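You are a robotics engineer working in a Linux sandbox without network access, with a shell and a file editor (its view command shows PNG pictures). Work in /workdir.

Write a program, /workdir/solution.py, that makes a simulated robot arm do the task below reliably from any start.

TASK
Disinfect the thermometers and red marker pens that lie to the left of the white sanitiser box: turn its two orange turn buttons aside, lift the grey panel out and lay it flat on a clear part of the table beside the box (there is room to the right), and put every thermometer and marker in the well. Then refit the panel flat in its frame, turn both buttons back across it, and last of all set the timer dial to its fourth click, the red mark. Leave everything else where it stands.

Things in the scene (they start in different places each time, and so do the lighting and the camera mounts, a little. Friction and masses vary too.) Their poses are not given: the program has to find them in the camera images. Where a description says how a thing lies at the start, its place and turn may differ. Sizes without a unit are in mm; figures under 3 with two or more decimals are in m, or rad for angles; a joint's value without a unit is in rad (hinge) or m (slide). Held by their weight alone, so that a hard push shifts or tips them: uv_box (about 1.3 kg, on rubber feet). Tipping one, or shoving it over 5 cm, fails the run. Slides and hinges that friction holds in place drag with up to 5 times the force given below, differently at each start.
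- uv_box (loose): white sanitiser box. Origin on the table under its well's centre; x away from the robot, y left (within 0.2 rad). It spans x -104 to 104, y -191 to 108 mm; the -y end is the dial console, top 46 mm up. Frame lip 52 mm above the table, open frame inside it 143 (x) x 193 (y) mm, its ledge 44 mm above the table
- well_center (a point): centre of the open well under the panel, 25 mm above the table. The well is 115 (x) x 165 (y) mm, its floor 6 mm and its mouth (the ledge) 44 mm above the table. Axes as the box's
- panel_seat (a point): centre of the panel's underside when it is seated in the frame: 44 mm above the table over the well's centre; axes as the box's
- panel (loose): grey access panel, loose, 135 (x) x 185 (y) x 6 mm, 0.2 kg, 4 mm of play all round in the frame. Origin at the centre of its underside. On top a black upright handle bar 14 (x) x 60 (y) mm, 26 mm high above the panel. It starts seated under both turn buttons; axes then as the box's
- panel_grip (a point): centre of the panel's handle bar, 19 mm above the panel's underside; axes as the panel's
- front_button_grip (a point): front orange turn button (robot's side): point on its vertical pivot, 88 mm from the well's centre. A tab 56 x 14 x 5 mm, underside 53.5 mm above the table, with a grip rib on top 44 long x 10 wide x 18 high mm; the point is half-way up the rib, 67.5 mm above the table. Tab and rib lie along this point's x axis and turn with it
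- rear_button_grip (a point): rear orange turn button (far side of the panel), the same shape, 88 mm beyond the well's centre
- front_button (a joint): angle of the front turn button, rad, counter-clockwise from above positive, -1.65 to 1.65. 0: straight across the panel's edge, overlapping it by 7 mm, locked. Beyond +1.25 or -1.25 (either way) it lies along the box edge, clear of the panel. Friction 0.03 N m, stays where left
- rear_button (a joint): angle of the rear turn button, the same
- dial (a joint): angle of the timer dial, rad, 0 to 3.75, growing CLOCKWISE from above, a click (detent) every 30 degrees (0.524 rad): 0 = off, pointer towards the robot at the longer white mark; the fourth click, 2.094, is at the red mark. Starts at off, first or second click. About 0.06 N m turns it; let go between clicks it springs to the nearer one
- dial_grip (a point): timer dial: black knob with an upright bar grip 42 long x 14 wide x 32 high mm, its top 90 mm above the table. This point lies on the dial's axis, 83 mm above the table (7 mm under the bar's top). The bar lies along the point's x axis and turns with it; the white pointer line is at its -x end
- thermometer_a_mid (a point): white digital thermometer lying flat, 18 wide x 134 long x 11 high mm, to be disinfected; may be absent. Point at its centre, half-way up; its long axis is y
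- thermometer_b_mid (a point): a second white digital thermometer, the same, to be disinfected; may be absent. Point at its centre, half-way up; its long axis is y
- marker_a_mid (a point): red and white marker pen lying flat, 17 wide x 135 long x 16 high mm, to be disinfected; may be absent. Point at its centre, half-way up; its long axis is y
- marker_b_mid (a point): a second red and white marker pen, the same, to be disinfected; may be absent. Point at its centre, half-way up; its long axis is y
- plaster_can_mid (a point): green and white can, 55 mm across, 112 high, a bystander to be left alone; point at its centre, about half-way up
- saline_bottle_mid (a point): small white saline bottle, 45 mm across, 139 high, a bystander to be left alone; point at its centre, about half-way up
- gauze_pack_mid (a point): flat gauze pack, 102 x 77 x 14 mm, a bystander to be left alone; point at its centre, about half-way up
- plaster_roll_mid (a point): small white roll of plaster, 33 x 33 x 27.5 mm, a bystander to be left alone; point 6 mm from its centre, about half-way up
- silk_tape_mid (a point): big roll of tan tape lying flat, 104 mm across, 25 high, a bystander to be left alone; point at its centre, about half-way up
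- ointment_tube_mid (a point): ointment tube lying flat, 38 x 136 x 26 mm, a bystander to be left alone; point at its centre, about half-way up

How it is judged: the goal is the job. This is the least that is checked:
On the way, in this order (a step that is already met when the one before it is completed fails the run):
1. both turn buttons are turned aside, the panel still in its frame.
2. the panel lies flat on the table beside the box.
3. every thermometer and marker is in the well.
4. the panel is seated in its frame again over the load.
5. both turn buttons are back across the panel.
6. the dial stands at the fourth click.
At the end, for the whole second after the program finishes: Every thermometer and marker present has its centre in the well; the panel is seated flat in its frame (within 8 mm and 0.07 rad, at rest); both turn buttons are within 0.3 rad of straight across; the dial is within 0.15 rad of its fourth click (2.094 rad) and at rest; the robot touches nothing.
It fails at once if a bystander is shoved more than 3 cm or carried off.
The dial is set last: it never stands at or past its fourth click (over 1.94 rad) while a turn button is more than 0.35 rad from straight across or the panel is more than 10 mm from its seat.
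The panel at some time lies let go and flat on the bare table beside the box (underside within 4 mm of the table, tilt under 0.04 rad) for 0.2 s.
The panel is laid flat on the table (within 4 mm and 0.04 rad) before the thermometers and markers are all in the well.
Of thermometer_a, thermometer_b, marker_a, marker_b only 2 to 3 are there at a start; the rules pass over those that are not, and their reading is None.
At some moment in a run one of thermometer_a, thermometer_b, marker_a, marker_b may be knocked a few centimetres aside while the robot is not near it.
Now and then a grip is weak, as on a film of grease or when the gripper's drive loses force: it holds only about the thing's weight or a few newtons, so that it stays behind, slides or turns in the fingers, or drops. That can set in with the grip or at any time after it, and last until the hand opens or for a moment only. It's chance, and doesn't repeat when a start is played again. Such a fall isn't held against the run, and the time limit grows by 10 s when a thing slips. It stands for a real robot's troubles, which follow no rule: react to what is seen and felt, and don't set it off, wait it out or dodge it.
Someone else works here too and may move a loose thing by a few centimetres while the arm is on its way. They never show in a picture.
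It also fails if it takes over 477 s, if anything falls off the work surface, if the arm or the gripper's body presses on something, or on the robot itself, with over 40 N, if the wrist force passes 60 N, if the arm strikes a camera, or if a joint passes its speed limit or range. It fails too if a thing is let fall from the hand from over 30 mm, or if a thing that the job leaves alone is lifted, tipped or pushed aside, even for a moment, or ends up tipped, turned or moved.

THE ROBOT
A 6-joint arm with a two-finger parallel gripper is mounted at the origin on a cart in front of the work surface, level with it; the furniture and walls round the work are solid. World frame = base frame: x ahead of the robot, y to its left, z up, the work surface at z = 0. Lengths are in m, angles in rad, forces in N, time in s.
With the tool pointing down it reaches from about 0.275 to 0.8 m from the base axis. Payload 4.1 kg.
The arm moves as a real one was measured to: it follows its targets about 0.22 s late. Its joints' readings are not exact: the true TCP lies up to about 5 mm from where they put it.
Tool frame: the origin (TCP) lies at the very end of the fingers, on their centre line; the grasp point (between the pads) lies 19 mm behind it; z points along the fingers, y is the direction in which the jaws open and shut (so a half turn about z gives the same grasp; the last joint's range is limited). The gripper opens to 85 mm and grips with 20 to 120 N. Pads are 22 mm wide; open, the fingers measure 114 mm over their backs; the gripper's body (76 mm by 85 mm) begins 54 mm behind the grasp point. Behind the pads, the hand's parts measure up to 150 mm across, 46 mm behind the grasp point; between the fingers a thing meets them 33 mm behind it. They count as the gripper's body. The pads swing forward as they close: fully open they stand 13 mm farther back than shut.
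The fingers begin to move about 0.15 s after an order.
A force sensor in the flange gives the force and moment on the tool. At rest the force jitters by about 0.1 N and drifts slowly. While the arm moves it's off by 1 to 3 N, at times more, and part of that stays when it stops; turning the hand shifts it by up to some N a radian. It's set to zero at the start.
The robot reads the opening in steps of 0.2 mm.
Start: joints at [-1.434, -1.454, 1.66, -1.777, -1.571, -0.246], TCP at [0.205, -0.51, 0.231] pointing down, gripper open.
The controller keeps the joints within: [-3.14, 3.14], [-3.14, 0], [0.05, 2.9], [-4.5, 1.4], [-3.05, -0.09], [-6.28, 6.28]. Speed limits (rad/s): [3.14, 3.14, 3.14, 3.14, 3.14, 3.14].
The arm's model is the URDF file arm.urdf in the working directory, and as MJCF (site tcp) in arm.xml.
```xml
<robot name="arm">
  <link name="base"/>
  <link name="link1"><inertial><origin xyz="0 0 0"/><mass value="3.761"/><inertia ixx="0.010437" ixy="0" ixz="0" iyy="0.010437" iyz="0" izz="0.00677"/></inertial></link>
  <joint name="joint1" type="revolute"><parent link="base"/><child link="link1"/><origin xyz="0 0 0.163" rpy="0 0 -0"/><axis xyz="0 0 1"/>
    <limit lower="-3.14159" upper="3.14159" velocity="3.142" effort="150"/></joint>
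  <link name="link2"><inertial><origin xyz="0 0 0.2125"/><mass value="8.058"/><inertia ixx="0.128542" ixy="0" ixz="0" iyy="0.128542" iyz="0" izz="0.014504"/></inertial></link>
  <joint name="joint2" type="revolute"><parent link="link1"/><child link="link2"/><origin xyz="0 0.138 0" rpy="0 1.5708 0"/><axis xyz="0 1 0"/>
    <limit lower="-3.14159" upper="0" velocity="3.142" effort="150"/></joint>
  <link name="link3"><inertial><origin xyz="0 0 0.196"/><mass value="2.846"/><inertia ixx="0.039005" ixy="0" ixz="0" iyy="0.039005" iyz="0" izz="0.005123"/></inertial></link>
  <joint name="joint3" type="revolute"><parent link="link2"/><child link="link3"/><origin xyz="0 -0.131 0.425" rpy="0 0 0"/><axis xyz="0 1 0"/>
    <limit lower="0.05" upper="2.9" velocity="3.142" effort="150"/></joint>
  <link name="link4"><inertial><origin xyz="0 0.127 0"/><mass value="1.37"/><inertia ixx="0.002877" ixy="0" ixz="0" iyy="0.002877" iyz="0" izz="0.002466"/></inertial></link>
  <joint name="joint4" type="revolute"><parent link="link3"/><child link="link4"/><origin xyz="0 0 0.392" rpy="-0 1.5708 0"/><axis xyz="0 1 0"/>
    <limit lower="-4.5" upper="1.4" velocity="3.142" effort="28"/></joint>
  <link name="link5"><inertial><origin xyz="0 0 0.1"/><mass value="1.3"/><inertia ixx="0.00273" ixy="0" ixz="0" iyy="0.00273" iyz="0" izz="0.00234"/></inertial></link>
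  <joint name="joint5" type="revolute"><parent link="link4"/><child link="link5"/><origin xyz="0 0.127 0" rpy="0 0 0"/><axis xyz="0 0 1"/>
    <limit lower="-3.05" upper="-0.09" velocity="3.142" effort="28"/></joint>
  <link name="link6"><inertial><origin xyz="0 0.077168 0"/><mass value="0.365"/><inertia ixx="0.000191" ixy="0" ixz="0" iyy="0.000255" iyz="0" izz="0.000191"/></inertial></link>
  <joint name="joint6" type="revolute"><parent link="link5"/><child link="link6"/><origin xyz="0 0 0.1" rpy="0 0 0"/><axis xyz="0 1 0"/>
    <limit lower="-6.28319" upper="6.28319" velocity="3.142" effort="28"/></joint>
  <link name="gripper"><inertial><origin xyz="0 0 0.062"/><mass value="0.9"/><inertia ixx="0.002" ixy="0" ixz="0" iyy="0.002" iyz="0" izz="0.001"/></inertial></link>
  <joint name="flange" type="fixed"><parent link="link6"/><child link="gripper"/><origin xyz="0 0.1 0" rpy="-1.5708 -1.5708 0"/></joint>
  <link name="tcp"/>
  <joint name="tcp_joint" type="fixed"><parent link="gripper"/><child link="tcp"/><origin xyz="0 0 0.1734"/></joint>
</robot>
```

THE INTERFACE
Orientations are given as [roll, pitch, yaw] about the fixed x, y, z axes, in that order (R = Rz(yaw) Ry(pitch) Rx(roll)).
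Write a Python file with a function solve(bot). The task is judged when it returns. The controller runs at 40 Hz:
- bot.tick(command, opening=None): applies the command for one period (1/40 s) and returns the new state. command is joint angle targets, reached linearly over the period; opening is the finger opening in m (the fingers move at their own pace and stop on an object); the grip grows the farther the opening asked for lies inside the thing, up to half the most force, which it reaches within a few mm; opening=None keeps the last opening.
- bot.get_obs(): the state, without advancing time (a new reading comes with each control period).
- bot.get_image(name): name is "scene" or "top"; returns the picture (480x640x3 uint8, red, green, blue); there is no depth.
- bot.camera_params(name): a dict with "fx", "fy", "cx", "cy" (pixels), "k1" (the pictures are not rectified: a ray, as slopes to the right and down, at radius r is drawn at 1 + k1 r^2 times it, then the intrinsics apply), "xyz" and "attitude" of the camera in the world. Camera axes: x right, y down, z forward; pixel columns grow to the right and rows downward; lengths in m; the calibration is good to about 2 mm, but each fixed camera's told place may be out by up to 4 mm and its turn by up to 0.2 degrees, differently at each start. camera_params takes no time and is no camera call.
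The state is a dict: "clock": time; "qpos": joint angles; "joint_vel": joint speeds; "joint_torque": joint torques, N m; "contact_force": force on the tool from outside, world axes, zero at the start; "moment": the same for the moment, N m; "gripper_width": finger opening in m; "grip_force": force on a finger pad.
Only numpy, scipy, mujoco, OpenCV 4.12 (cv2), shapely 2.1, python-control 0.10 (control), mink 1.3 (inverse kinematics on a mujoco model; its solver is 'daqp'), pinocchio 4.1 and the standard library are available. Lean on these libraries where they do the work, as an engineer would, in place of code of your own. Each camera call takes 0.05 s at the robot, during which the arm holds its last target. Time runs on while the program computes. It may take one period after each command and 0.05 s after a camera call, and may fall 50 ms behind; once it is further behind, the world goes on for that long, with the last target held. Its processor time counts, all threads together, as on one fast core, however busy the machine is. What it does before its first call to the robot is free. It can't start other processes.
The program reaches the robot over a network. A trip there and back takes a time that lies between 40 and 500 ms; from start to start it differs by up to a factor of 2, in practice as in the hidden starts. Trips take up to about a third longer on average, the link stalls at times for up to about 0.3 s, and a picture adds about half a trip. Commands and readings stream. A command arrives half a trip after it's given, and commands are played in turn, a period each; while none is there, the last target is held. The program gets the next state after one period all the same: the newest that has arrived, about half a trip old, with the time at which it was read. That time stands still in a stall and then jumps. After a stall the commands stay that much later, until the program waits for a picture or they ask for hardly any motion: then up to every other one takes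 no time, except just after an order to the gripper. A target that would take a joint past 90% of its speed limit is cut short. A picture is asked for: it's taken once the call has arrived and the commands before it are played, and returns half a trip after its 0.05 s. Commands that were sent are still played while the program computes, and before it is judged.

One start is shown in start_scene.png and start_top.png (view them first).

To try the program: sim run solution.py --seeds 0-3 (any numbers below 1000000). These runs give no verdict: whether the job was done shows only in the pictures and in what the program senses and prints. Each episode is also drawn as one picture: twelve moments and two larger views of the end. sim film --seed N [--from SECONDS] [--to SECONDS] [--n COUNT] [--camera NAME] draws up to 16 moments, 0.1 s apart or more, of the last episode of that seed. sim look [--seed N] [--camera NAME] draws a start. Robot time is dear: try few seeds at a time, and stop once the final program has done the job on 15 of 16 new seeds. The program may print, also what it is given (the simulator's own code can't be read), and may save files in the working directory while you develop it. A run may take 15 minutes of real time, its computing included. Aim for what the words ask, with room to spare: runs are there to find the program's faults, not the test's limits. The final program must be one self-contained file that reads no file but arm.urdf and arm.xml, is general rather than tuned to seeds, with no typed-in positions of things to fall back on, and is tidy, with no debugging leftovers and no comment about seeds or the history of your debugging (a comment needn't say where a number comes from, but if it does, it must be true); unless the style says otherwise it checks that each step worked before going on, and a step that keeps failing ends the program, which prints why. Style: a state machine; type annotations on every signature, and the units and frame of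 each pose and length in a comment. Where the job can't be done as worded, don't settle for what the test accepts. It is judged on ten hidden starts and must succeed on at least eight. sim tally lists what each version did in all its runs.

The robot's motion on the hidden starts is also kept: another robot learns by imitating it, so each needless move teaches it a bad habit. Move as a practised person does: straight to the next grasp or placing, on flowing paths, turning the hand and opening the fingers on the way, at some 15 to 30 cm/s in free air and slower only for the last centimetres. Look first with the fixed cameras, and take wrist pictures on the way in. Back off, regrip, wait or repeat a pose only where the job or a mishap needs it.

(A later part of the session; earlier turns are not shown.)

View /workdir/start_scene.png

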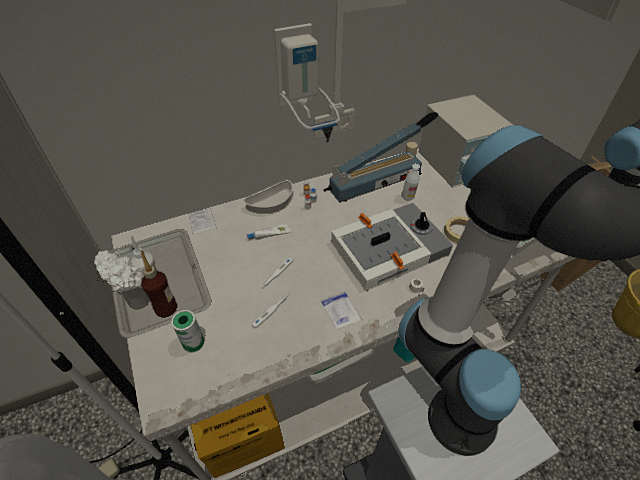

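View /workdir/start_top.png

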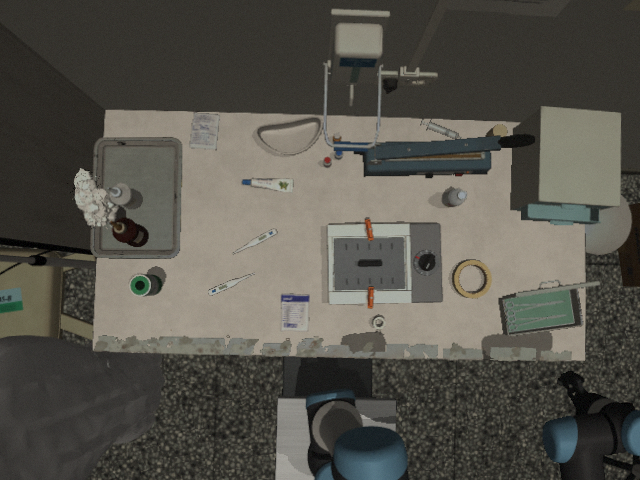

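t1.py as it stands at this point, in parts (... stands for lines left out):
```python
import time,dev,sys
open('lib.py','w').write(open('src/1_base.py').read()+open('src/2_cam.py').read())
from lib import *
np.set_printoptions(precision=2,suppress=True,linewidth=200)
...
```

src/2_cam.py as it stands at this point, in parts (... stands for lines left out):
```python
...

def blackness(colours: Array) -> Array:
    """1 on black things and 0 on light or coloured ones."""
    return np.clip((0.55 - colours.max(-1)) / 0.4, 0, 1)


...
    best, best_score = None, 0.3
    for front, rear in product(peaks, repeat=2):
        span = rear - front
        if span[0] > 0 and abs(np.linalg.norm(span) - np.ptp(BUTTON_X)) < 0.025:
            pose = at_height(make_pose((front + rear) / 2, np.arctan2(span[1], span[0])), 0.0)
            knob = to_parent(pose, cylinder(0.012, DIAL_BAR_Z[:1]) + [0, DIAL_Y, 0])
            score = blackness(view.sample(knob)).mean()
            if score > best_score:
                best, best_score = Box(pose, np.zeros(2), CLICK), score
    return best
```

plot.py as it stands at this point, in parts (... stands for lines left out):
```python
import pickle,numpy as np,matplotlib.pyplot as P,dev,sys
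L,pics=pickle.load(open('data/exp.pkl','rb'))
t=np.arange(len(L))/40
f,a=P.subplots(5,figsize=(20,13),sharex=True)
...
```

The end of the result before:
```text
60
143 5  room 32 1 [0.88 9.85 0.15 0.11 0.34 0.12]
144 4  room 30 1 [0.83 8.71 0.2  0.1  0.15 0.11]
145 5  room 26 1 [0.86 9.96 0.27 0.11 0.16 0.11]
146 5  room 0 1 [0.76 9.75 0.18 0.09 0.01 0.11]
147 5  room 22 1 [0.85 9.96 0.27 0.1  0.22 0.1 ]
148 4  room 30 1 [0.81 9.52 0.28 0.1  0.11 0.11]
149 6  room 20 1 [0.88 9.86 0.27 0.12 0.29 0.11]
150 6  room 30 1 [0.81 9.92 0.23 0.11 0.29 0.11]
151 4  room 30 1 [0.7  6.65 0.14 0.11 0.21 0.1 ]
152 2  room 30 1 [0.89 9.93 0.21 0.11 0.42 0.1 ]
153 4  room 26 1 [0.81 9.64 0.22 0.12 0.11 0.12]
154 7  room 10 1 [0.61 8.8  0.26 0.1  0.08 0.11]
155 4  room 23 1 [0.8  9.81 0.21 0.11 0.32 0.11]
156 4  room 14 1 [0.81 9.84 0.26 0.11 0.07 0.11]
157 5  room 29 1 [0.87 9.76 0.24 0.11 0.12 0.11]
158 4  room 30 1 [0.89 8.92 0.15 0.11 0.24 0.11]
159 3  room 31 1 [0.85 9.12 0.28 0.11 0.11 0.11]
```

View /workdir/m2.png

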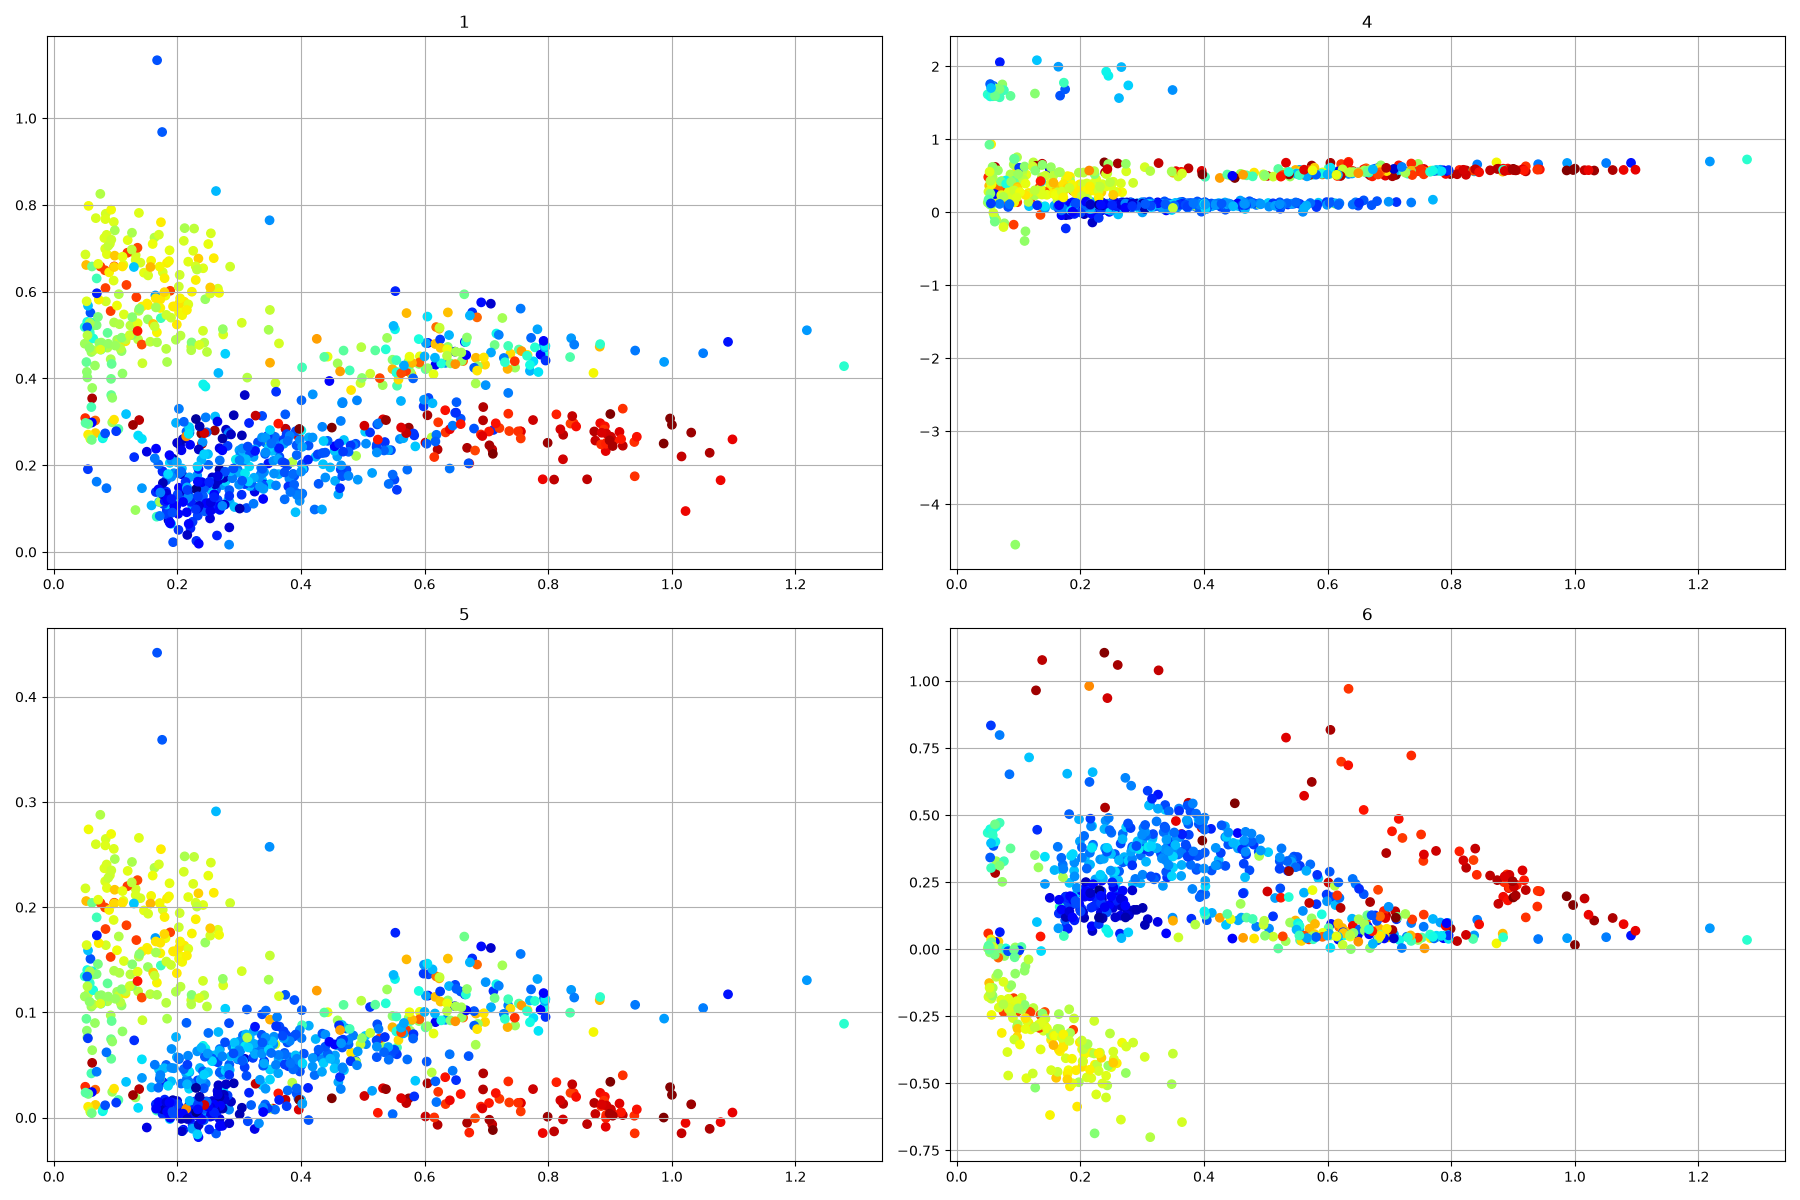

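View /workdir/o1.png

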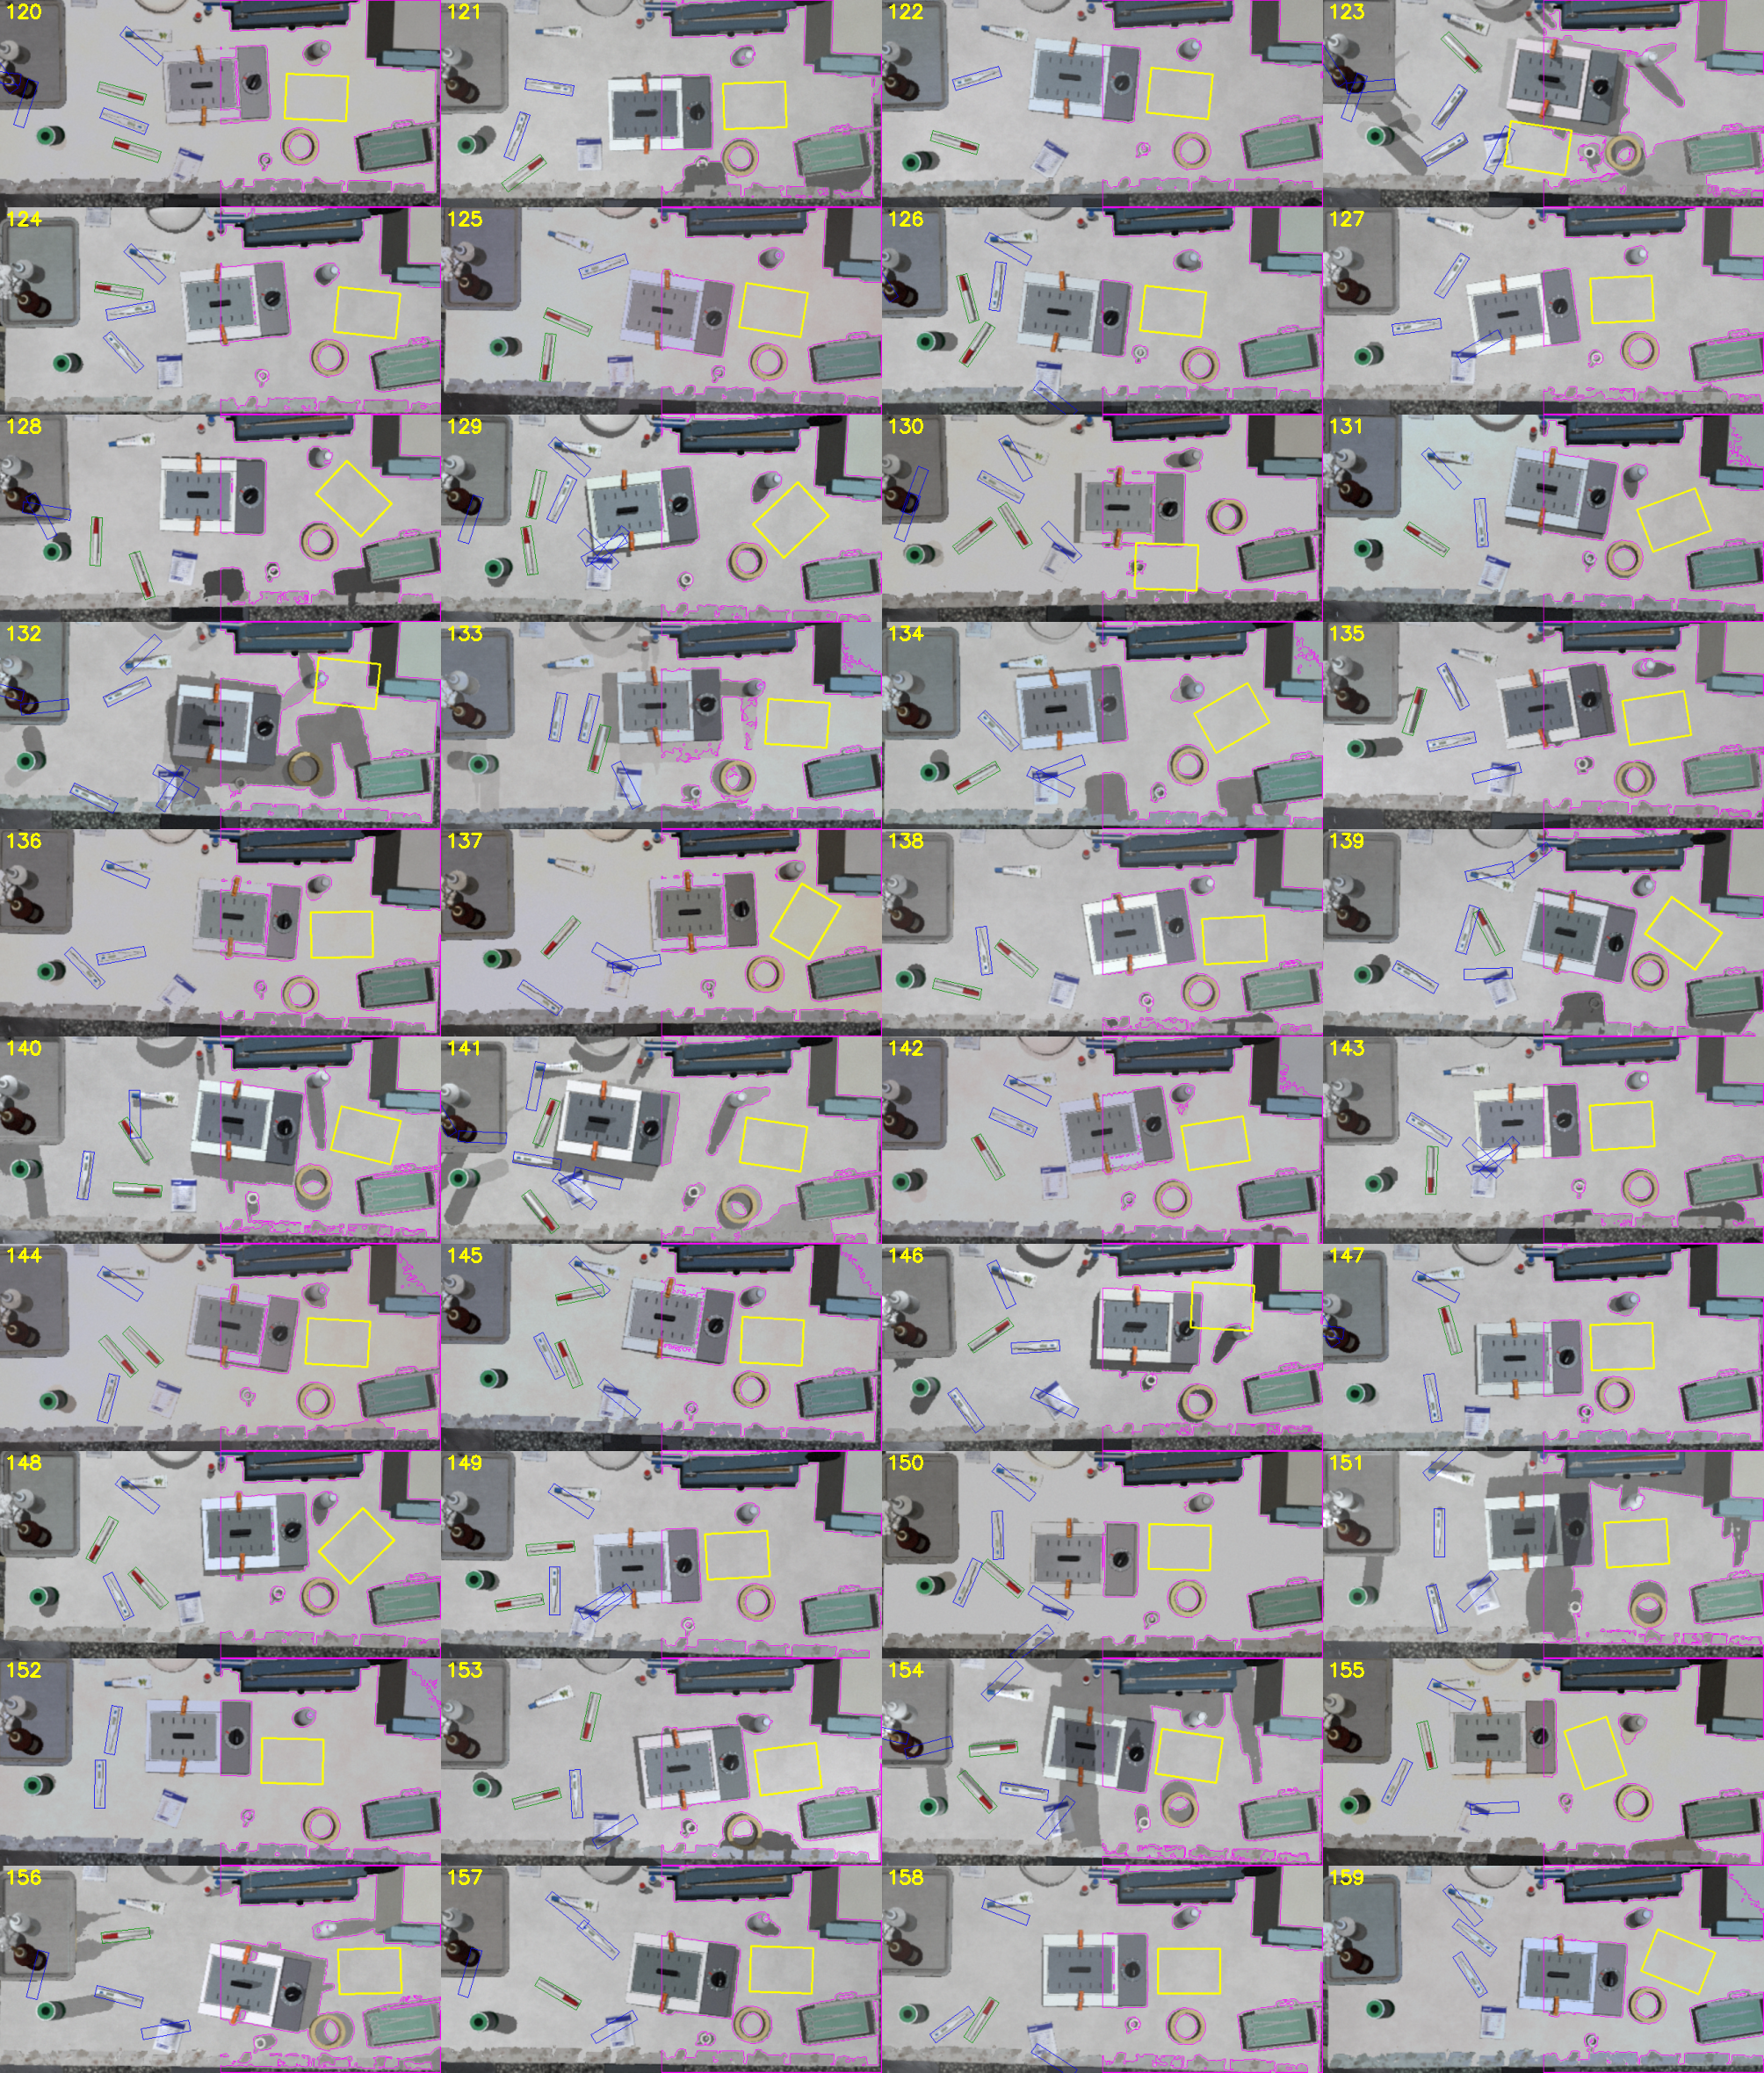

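```bash
cd /workdir; python3 - <<'E'
p='src/3_items.py';s=open(p).read()
a=s.index('def find_thermometers');b=s.index('def find_items')
s=s[:a]+'''def find_thermometers(view: View, z: float, wanted: Callable[[Array], bool]) -> list[Item]:
    """Thermometers with their face at height z (m) whose blue key is at a wanted world point (m)."""
    red, green, blue = np.moveaxis(np.log(view.image + 0.05), -1, 0)
    layers = np.dstack([blue - red, green - blue, blue])
    display = DISPLAY_X - KEY_X
    pattern = np.array([patch(0, 0, 0.005, 0.003),  # the key, then three patches around it
                        patch(0, 0.010, 0.008, 0), patch(0, -0.010, 0.008, 0), patch(0.011, 0, 0.002, 0.004),
                        patch(display, 0, 0.018, 0.005),  # the display, then three patches around it
                        patch(display - 0.023, 0, 0.012, 0.004),
                        patch(display, 0.0068, 0.02, 0), patch(display, -0.0068, 0.02, 0)])

    def score(values: Array) -> Array:
        blueness, tint, light = values.mean(2).T
        return blueness[0] + 2 * (tint[4] - tint[5:].mean(0)) + np.minimum(light[5] - light[4], 0.25)

    azure = np.minimum(blue - green, green - red) * (view.image[..., 2] > 0.15)
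    thermometers = []
    for peak in filter(wanted, colour_peaks(view, azure, z, 0.002, 0.11)):
        if np.median(view.sample(peak + cylinder(0.011, [0.0]), azure)) > 0.1:
            continue
        key, _ = view.scan(layers, pattern, make_pose(peak, 0.0), 0.001, 0.001, np.arange(0, 2 * np.pi, 0.03), score)
        blueness, tint, light = view.sample(to_parent(key, pattern), layers).mean(1).T
        DBG.append(('t',blueness[0]-blueness[1:5].max(),light[5]-light[4],*key[:2],blueness[1:5].max()/blueness[0],tint[4]-tint[5:].mean(),blueness[1:4].max()))
        small_key = blueness[0] - blueness[1:5].max() > 0.22 and blueness[1:5].max() < 0.35
        if small_key and tint[4] - tint[5:].mean() > 0.05 and light[5] - light[4] > 0.08:
            thermometers.append(Item("thermometer", make_pose(to_parent(key, [-KEY_X, 0, 0]), key[3])))
    return thermometers


'''+s[b:]
a=s.index('def clutter_map');b=s.index('DBG=[]')
s=s[:a]+'''def distance_map(cells: Array) -> Array:
    """Distance (m) from each cell of REACH_MAP to the nearest marked one."""
    return cv2.distanceTransform(np.uint8(~cells), cv2.DIST_L2, 5) * REACH_MAP.cell


def without_specks(cells: Array, area: int) -> Array:
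    """The marked cells less any connected group of up to this many."""
    labels, _ = ndimage.label(cells, np.ones((3, 3)))
    return cells & (np.bincount(labels.ravel()) > area)[labels]


def clutter_maps(view: View) -> tuple[Array, Array]:
    """The cells of REACH_MAP that are not plain table from above: with shadows, and without."""
    points = REACH_MAP.points(0.0)
    colours = cv2.GaussianBlur(view.sample(points), (0, 0), 0.7)
    grey = colours.mean(-1)
    rough = cv2.morphologyEx(grey, cv2.MORPH_GRADIENT, np.ones((3, 3), np.uint8)) > 0.06
    x, y = points[..., 0], points[..., 1]
    basis = np.dstack([np.ones_like(x), x, y, x * x, x * y, y * y, y * y * y]).astype(np.float32)
    table = np.ones_like(colours)
    for tolerance in (0.2, 0.1, 0.06):
        plain = (~rough & (np.abs(colours - table).max(-1) < tolerance))[::4, ::4]
        table = basis @ np.linalg.lstsq(basis[::4, ::4][plain], colours[::4, ::4][plain], rcond=None)[0]
    colours /= table
    marked = without_specks(rough | (np.abs(colours - 1).max(-1) > 0.1), 20)

    # A shadow is an even grey with a sharp edge; things show colour, thin lines or shading.
    kernel = np.ones((5, 5), np.uint8)
    lines = cv2.morphologyEx(grey, cv2.MORPH_CLOSE, kernel) - cv2.morphologyEx(grey, cv2.MORPH_OPEN, kernel) > 0.09
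    shaded = distance_map(without_specks(~rough, 80)) > 0.009
    telling = without_specks((np.ptp(colours, axis=-1) > 0.13) | (grey < 0.25) | lines | shaded, 10)
    things = marked & (distance_map(telling) < 0.025)

    # The blue-green drawer juts out above the table, so it is nearer than its image on the table.
    red, green, blue = np.moveaxis(view.image, -1, 0)
    teal = np.float32((green > 1.15 * red + 0.02) & (blue > 1.22 * red + 0.02))
    unsafe = ~view.visible(points)
    for z in (0.05, 0.10):
        unsafe |= without_specks(view.sample(REACH_MAP.points(z), teal * view.seen) > 0.5, 200)
    return marked | unsafe, things | unsafe


def choose_panel_spot(clutter: Array, box: Box, side: float) -> tuple[Array, float]:
    """World pose for the panel on clear table and its clearance (m); side is -1 for right, 1 for left."""
    footprint = to_parent(box.pose, block(np.multiply(BOX_X, 1.1), BOX_Y, [0.0]))
    clearance = distance_map(clutter | REACH_MAP.mask(footprint))[::2, ::2]
    centres = REACH_MAP.points(0.0)[::2, ::2]
    radius = np.linalg.norm(centres, axis=-1)
    allowed = (side * to_local(box.pose, centres)[..., 1] > 0) & (radius > 0.35) & (radius < 0.75)
    cells = np.argwhere(allowed & (clearance > PANEL_HALF[0]))
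    if not len(cells):
        return box.pose, 0.0
    distance = np.linalg.norm(centres[tuple(cells.T)] - box.pose[:3], axis=1)
    outline = shapely.box(-PANEL_HALF[0], -PANEL_HALF[1], *PANEL_HALF).segmentize(0.008)
    rim = np.pad(shapely.get_coordinates(outline), ((0, 0), (0, 1)))
    face = np.vstack([rim, 0.85 * rim[::2], 0.7 * rim[::2]])
    options = []
    for turn in np.linspace(-np.pi / 2, np.pi / 2, 31):
        offsets = to_parent(make_pose([0, 0, 0], box.pose[3] + turn), face)[:, :2] / (2 * REACH_MAP.cell)
        under = cells[:, None] + np.round(offsets).astype(int)
        room = clearance.take(np.ravel_multi_index(under.T, clearance.shape, mode="clip")).min(0)
        merit = np.minimum(room, 0.03) + 6 * np.minimum(room, 0.012) - 0.08 * distance - 0.008 * abs(turn)
        i = merit.argmax()
        options.append((merit[i], make_pose(centres[tuple(cells[i])], box.pose[3] + turn), float(room[i])))
    return max(options, key=lambda option: option[0])[1:]


'''+s[b:]
open(p,'w').write(s)
p='src/2_cam.py';s=open(p).read()
s=s.replace('''            score = blackness(view.sample(knob)).mean()
''','''            ribs = np.vstack([peak + cylinder(0.006, [0.0]) for peak in (front, rear)])
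            score = blackness(view.sample(knob)).mean() * orangeness(view.sample(ribs)).reshape(2, -1).mean(1).min()
''').replace('None, 0.3','None, 0.02').replace('if span[0] > 0 and','if span[0] > abs(span[1]) and').replace('(0.55 - colours.max(-1)) / 0.4','(0.65 - colours.max(-1)) / 0.4')
open(p,'w').write(s)
s=open('t3.py').read()
s=s.replace('cl=clutter_map(v)','c0,cl=clutter_maps(v)').replace('sp,room=choose_panel_spot(cl,b);','sp,room=choose_panel_spot(cl,b,-1);r0=choose_panel_spot(c0,b,-1)[1];').replace("'room %.0f'%(room*1e3)","'room %.0f %.0f'%(r0*1e3,room*1e3)").replace('    print(s,len','    if s<20 or r0<.012 or len(it) not in(2,3) or q<.7: print(s,len')
open('t3.py','w').write(s)
E
OMP_NUM_THREADS=1 python3 t3.py; python3 -c "
import pickle,numpy as np,dev,cv2
L,pics=pickle.load(open('data/exp.pkl','rb'))
a=np.hstack([cv2.resize(pics[7][90:260,400:570],None,fx=5,fy=5,interpolation=2),cv2.resize(pics[0][160:330,450:620],None,fx=5,fy=5,interpolation=2)])
dev.save('m.png',np.vstack([a,cv2.imread('m.png')[:,:1700],cv2.resize(cv2.imread('m2.png'),(1700,800))[...,::-1]]))"
```

View /workdir/m.png

View /workdir/o0.png

```text
0 3 [3, 0.02, 0.0, 0.0] room 29 29 1 [0.89 9.9  0.1  0.18 0.16 0.13]
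1 3 [3, 0.04, -0.06, 0.03] room 20 22 1 [0.86 9.41 0.09 0.15 0.19 0.11]
2 3 [4, 0.02, 0.03, 0.0] room 22 22 1 [0.84 9.91 0.1  0.15 0.09 0.12]
3 3 [3, -0.02, 0.0, 0.03] room 31 31 1 [0.82 9.97 0.08 0.16 0.21 0.1 ]
4 2 [2, 0.02, 0.03] room 30 30 1 [0.84 9.96 0.07 0.14 0.38 0.09]
5 3 [4, 0.0, 0.0, 0.0] room 30 30 1 [0.82 9.84 0.08 0.16 0.14 0.09]
6 2 [2, 0.02, 0.0] room 30 30 1 [0.8  9.87 0.07 0.15 0.2  0.11]
7 3 [3, 0.02, -0.02, 0.03] room 31 31 1 [0.88 9.96 0.08 0.16 0.11 0.11]
8 4 [3, 0.0, 0.0, -0.06, -0.39] room 28 28 1 [0.83 9.81 0.08 0.15 0.08 0.09]
9 3 [3, 0.02, 0.03, 0.0] room 25 14 1 [0.76 9.9  0.08 0.16 0.14 0.11]
10 3 [3, 0.03, 0.0, -0.03] room 24 24 1 [0.84 9.25 0.1  0.16 0.09 0.09]
11 3 [4, 0.03, 0.03, -0.06] room 3 22 1 [0.78 9.81 0.09 0.14 0.07 0.09]
12 2 [2, 0.06, 0.0] room 30 30 1 [0.87 9.91 0.08 0.15 0.26 0.1 ]
13 3 [3, 0.02, 0.0, -0.06] room 20 30 1 [0.87 9.62 0.08 0.16 0.25 0.09]
14 3 [3, 0.0, 0.0, -0.03] room 20 20 1 [0.83 9.95 0.08 0.17 0.08 0.12]
15 3 [3, -0.02, 0.07, 0.03] room 28 28 1 [0.77 9.6  0.07 0.15 0.18 0.11]
16 3 [3, 0.02, -0.03, -0.03] room 26 26 1 [0.81 9.92 0.08 0.15 0.22 0.1 ]
17 3 [3, 0.11, -0.04, -0.03] room 30 30 1 [0.86 9.89 0.07 0.15 0.18 0.1 ]
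18 3 [3, -0.01, -0.03, 0.0] room 31 16 1 [0.86 9.82 0.07 0.15 0.16 0.1 ]
19 2 [3, 0.04, -0.04] room 22 23 1 [0.86 9.73 0.07 0.15 0.11 0.1 ]
101 3  room 6 6 1 [0.85 9.84 0.1  0.13 0.04 0.12]
106 2  room 0 22 1 [0.84 9.6  0.09 0.15 0.03 0.1 ]
111 2  room 0 0 1 [0.66 8.38 0.09 0.17 0.03 0.12]
114 4  room 16 16 1 [0.82 9.68 0.08 0.18 0.22 0.12]
115 3  room 0 0 1 [0.88 9.76 0.09 0.18 0.03 0.12]
117 3  room 30 30 1 [0.66 9.88 0.1  0.18 0.18 0.12]
123 3  room 0 28 1 [0.72 9.85 0.09 0.18 0.07 0.11]
130 3  room 0 0 1 [0.79 9.75 0.09 0.18 0.03 0.12]
132 2  room 0 24 1 [0.82 7.95 0.09 0.18 0.06 0.11]
139 4  room 18 18 1 [0.87 9.66 0.11 0.19 0.09 0.12]
146 3  room 0 0 1 [0.76 9.75 0.1  0.15 0.02 0.1 ]
151 2  room 32 30 1 [0.7  6.65 0.09 0.18 0.22 0.11]
154 3  room 17 30 1 [0.61 8.8  0.1  0.19 0.11 0.1 ]
156 2  room 12 24 1 [0.81 9.84 0.1  0.17 0.08 0.12]
```

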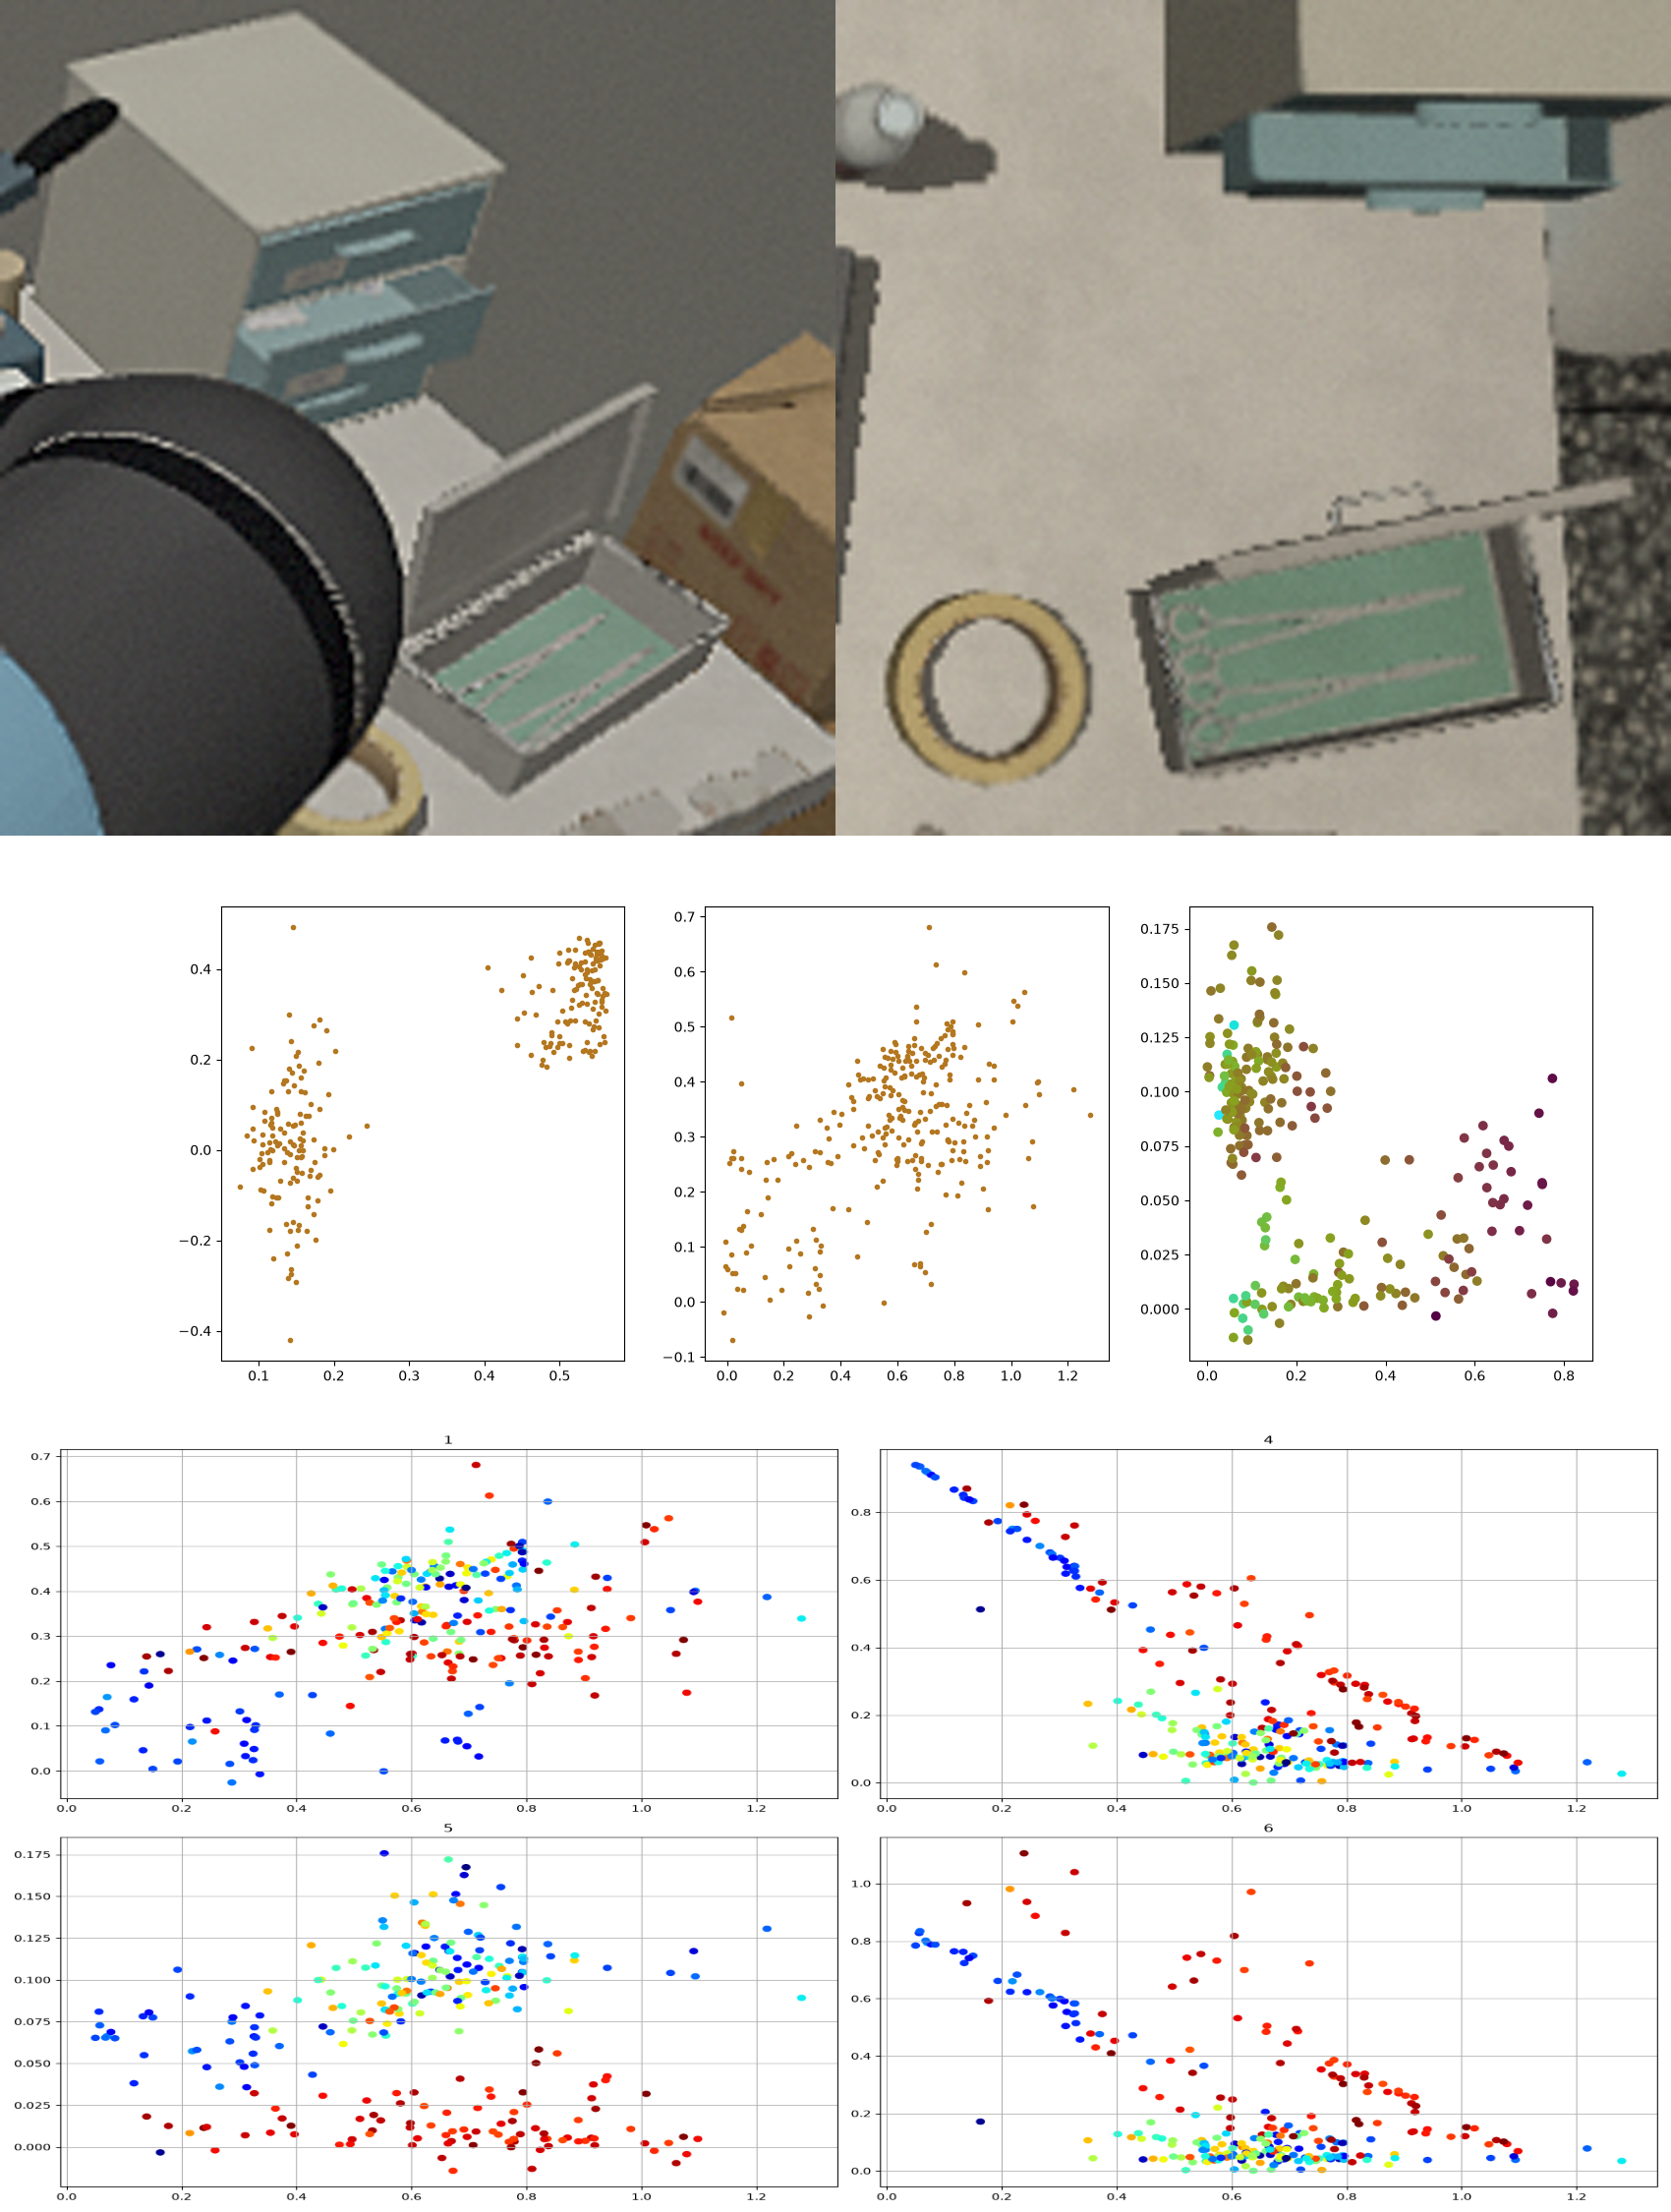

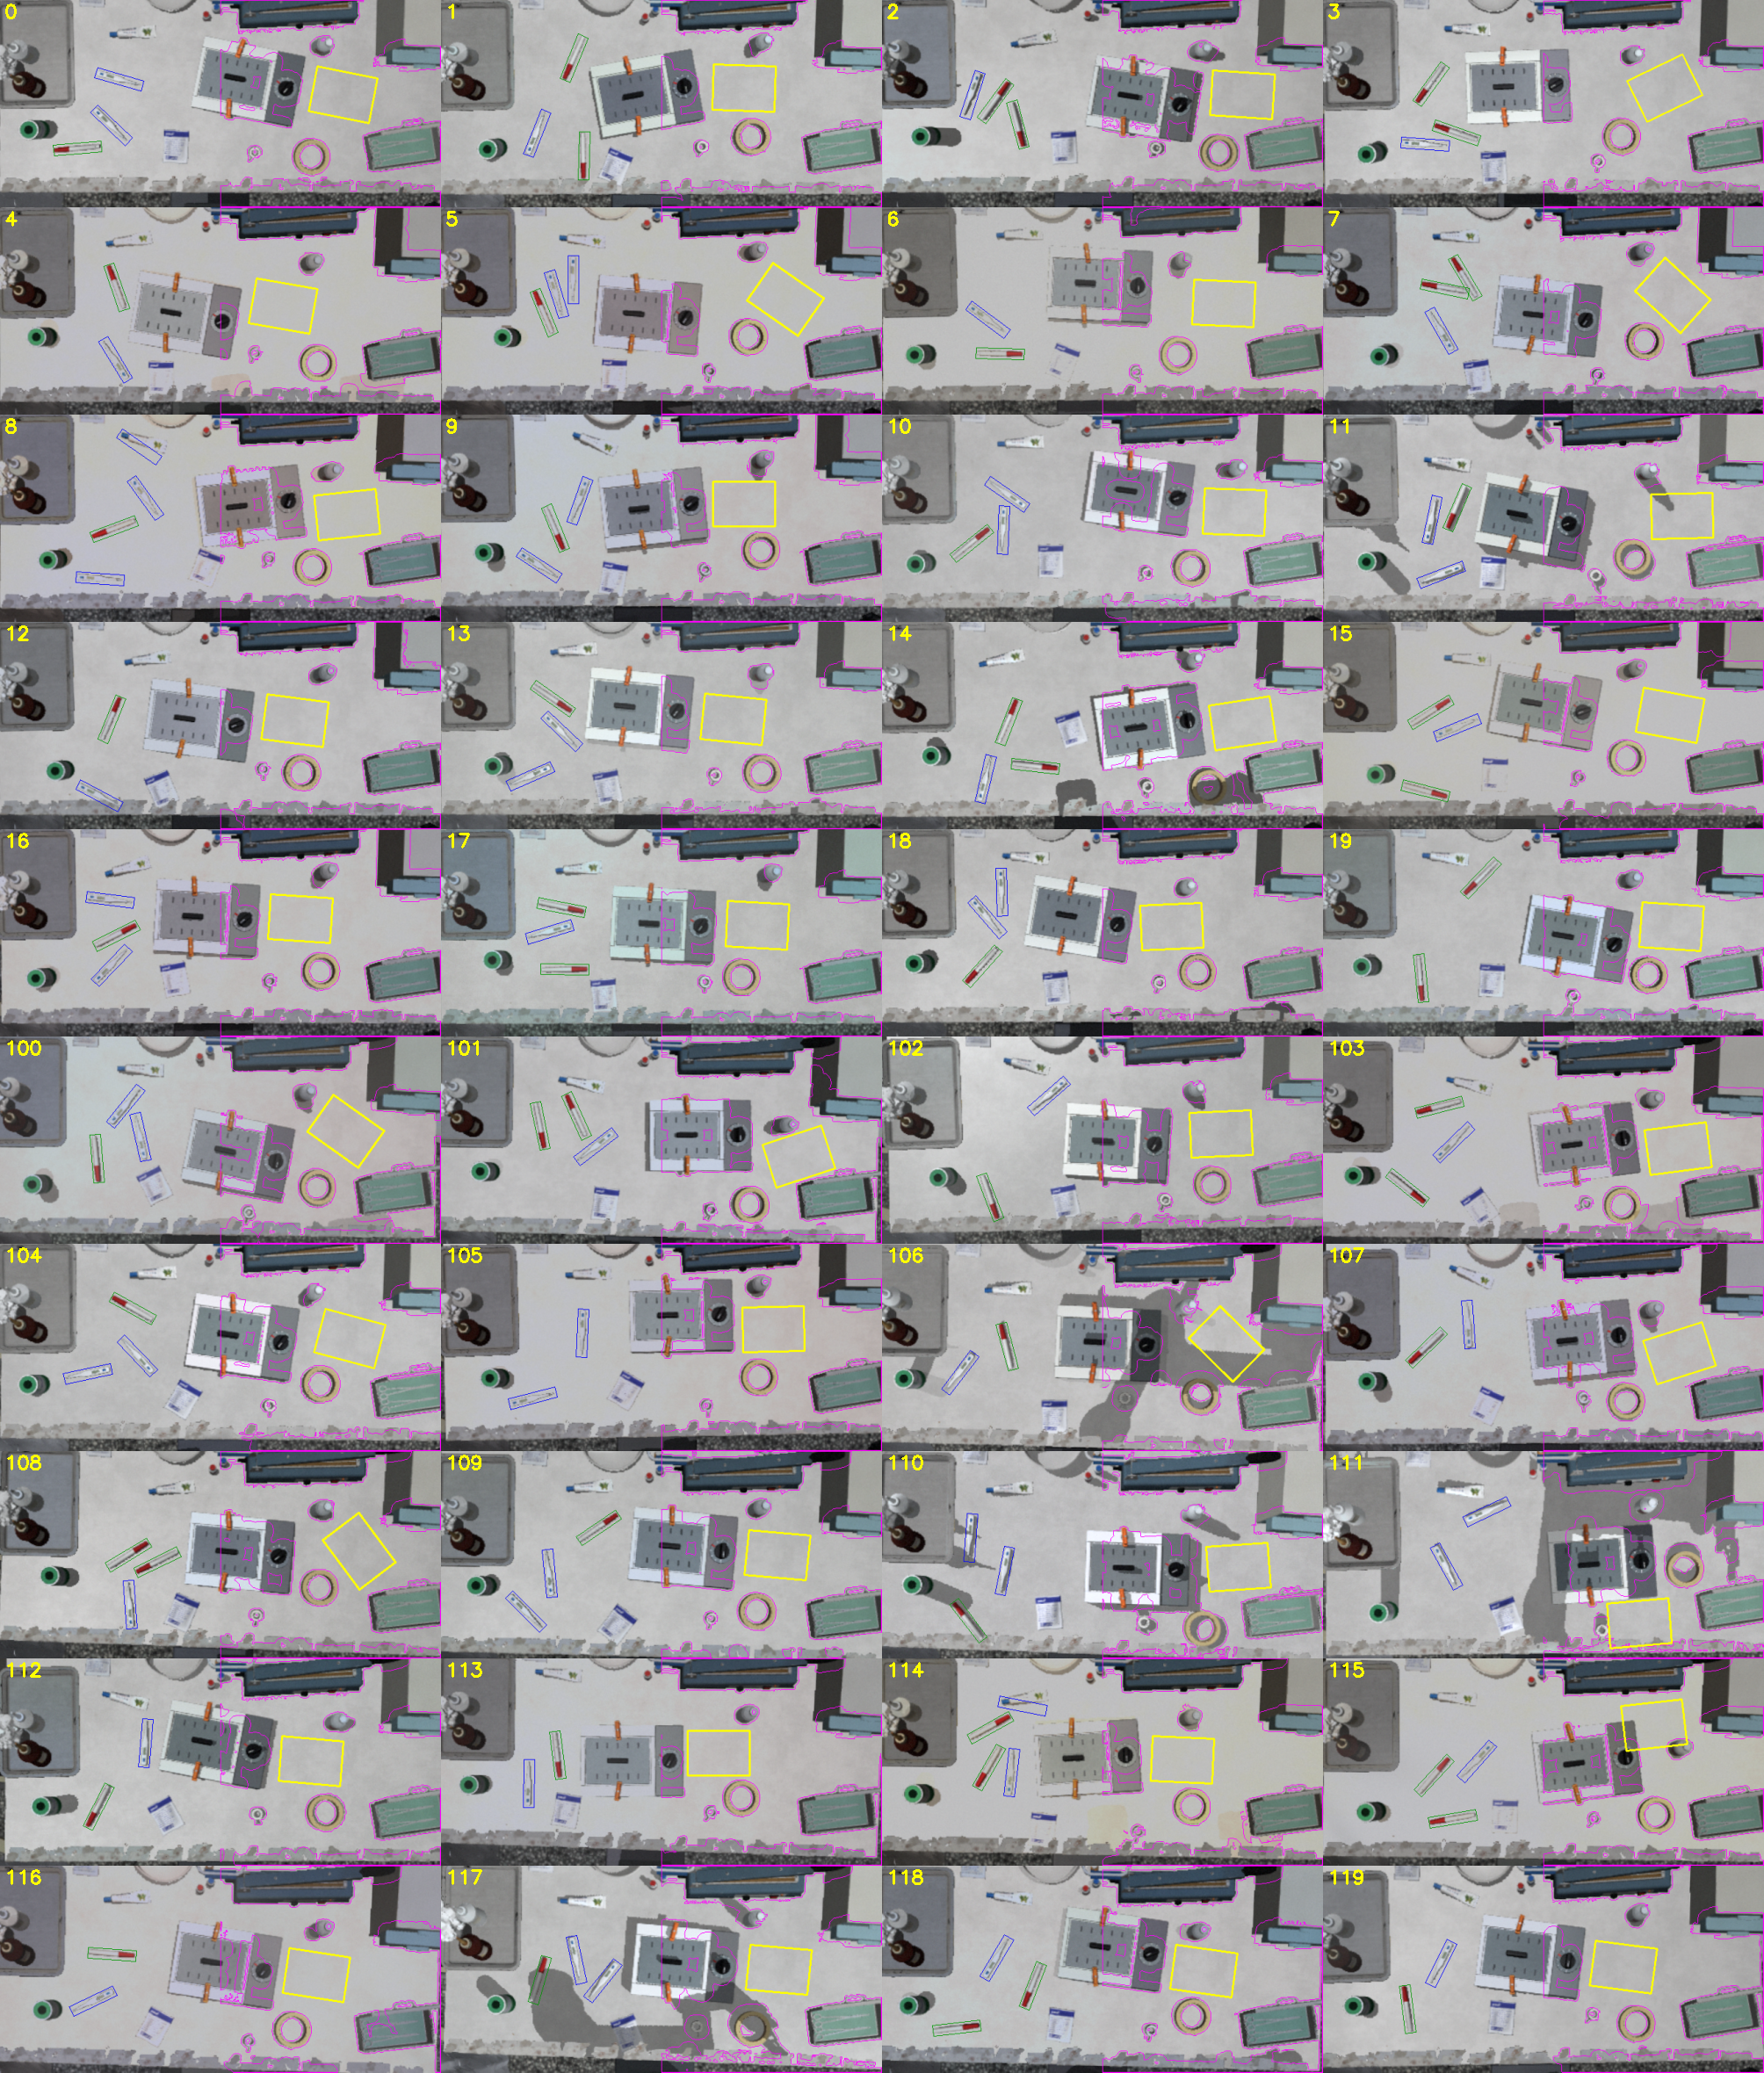

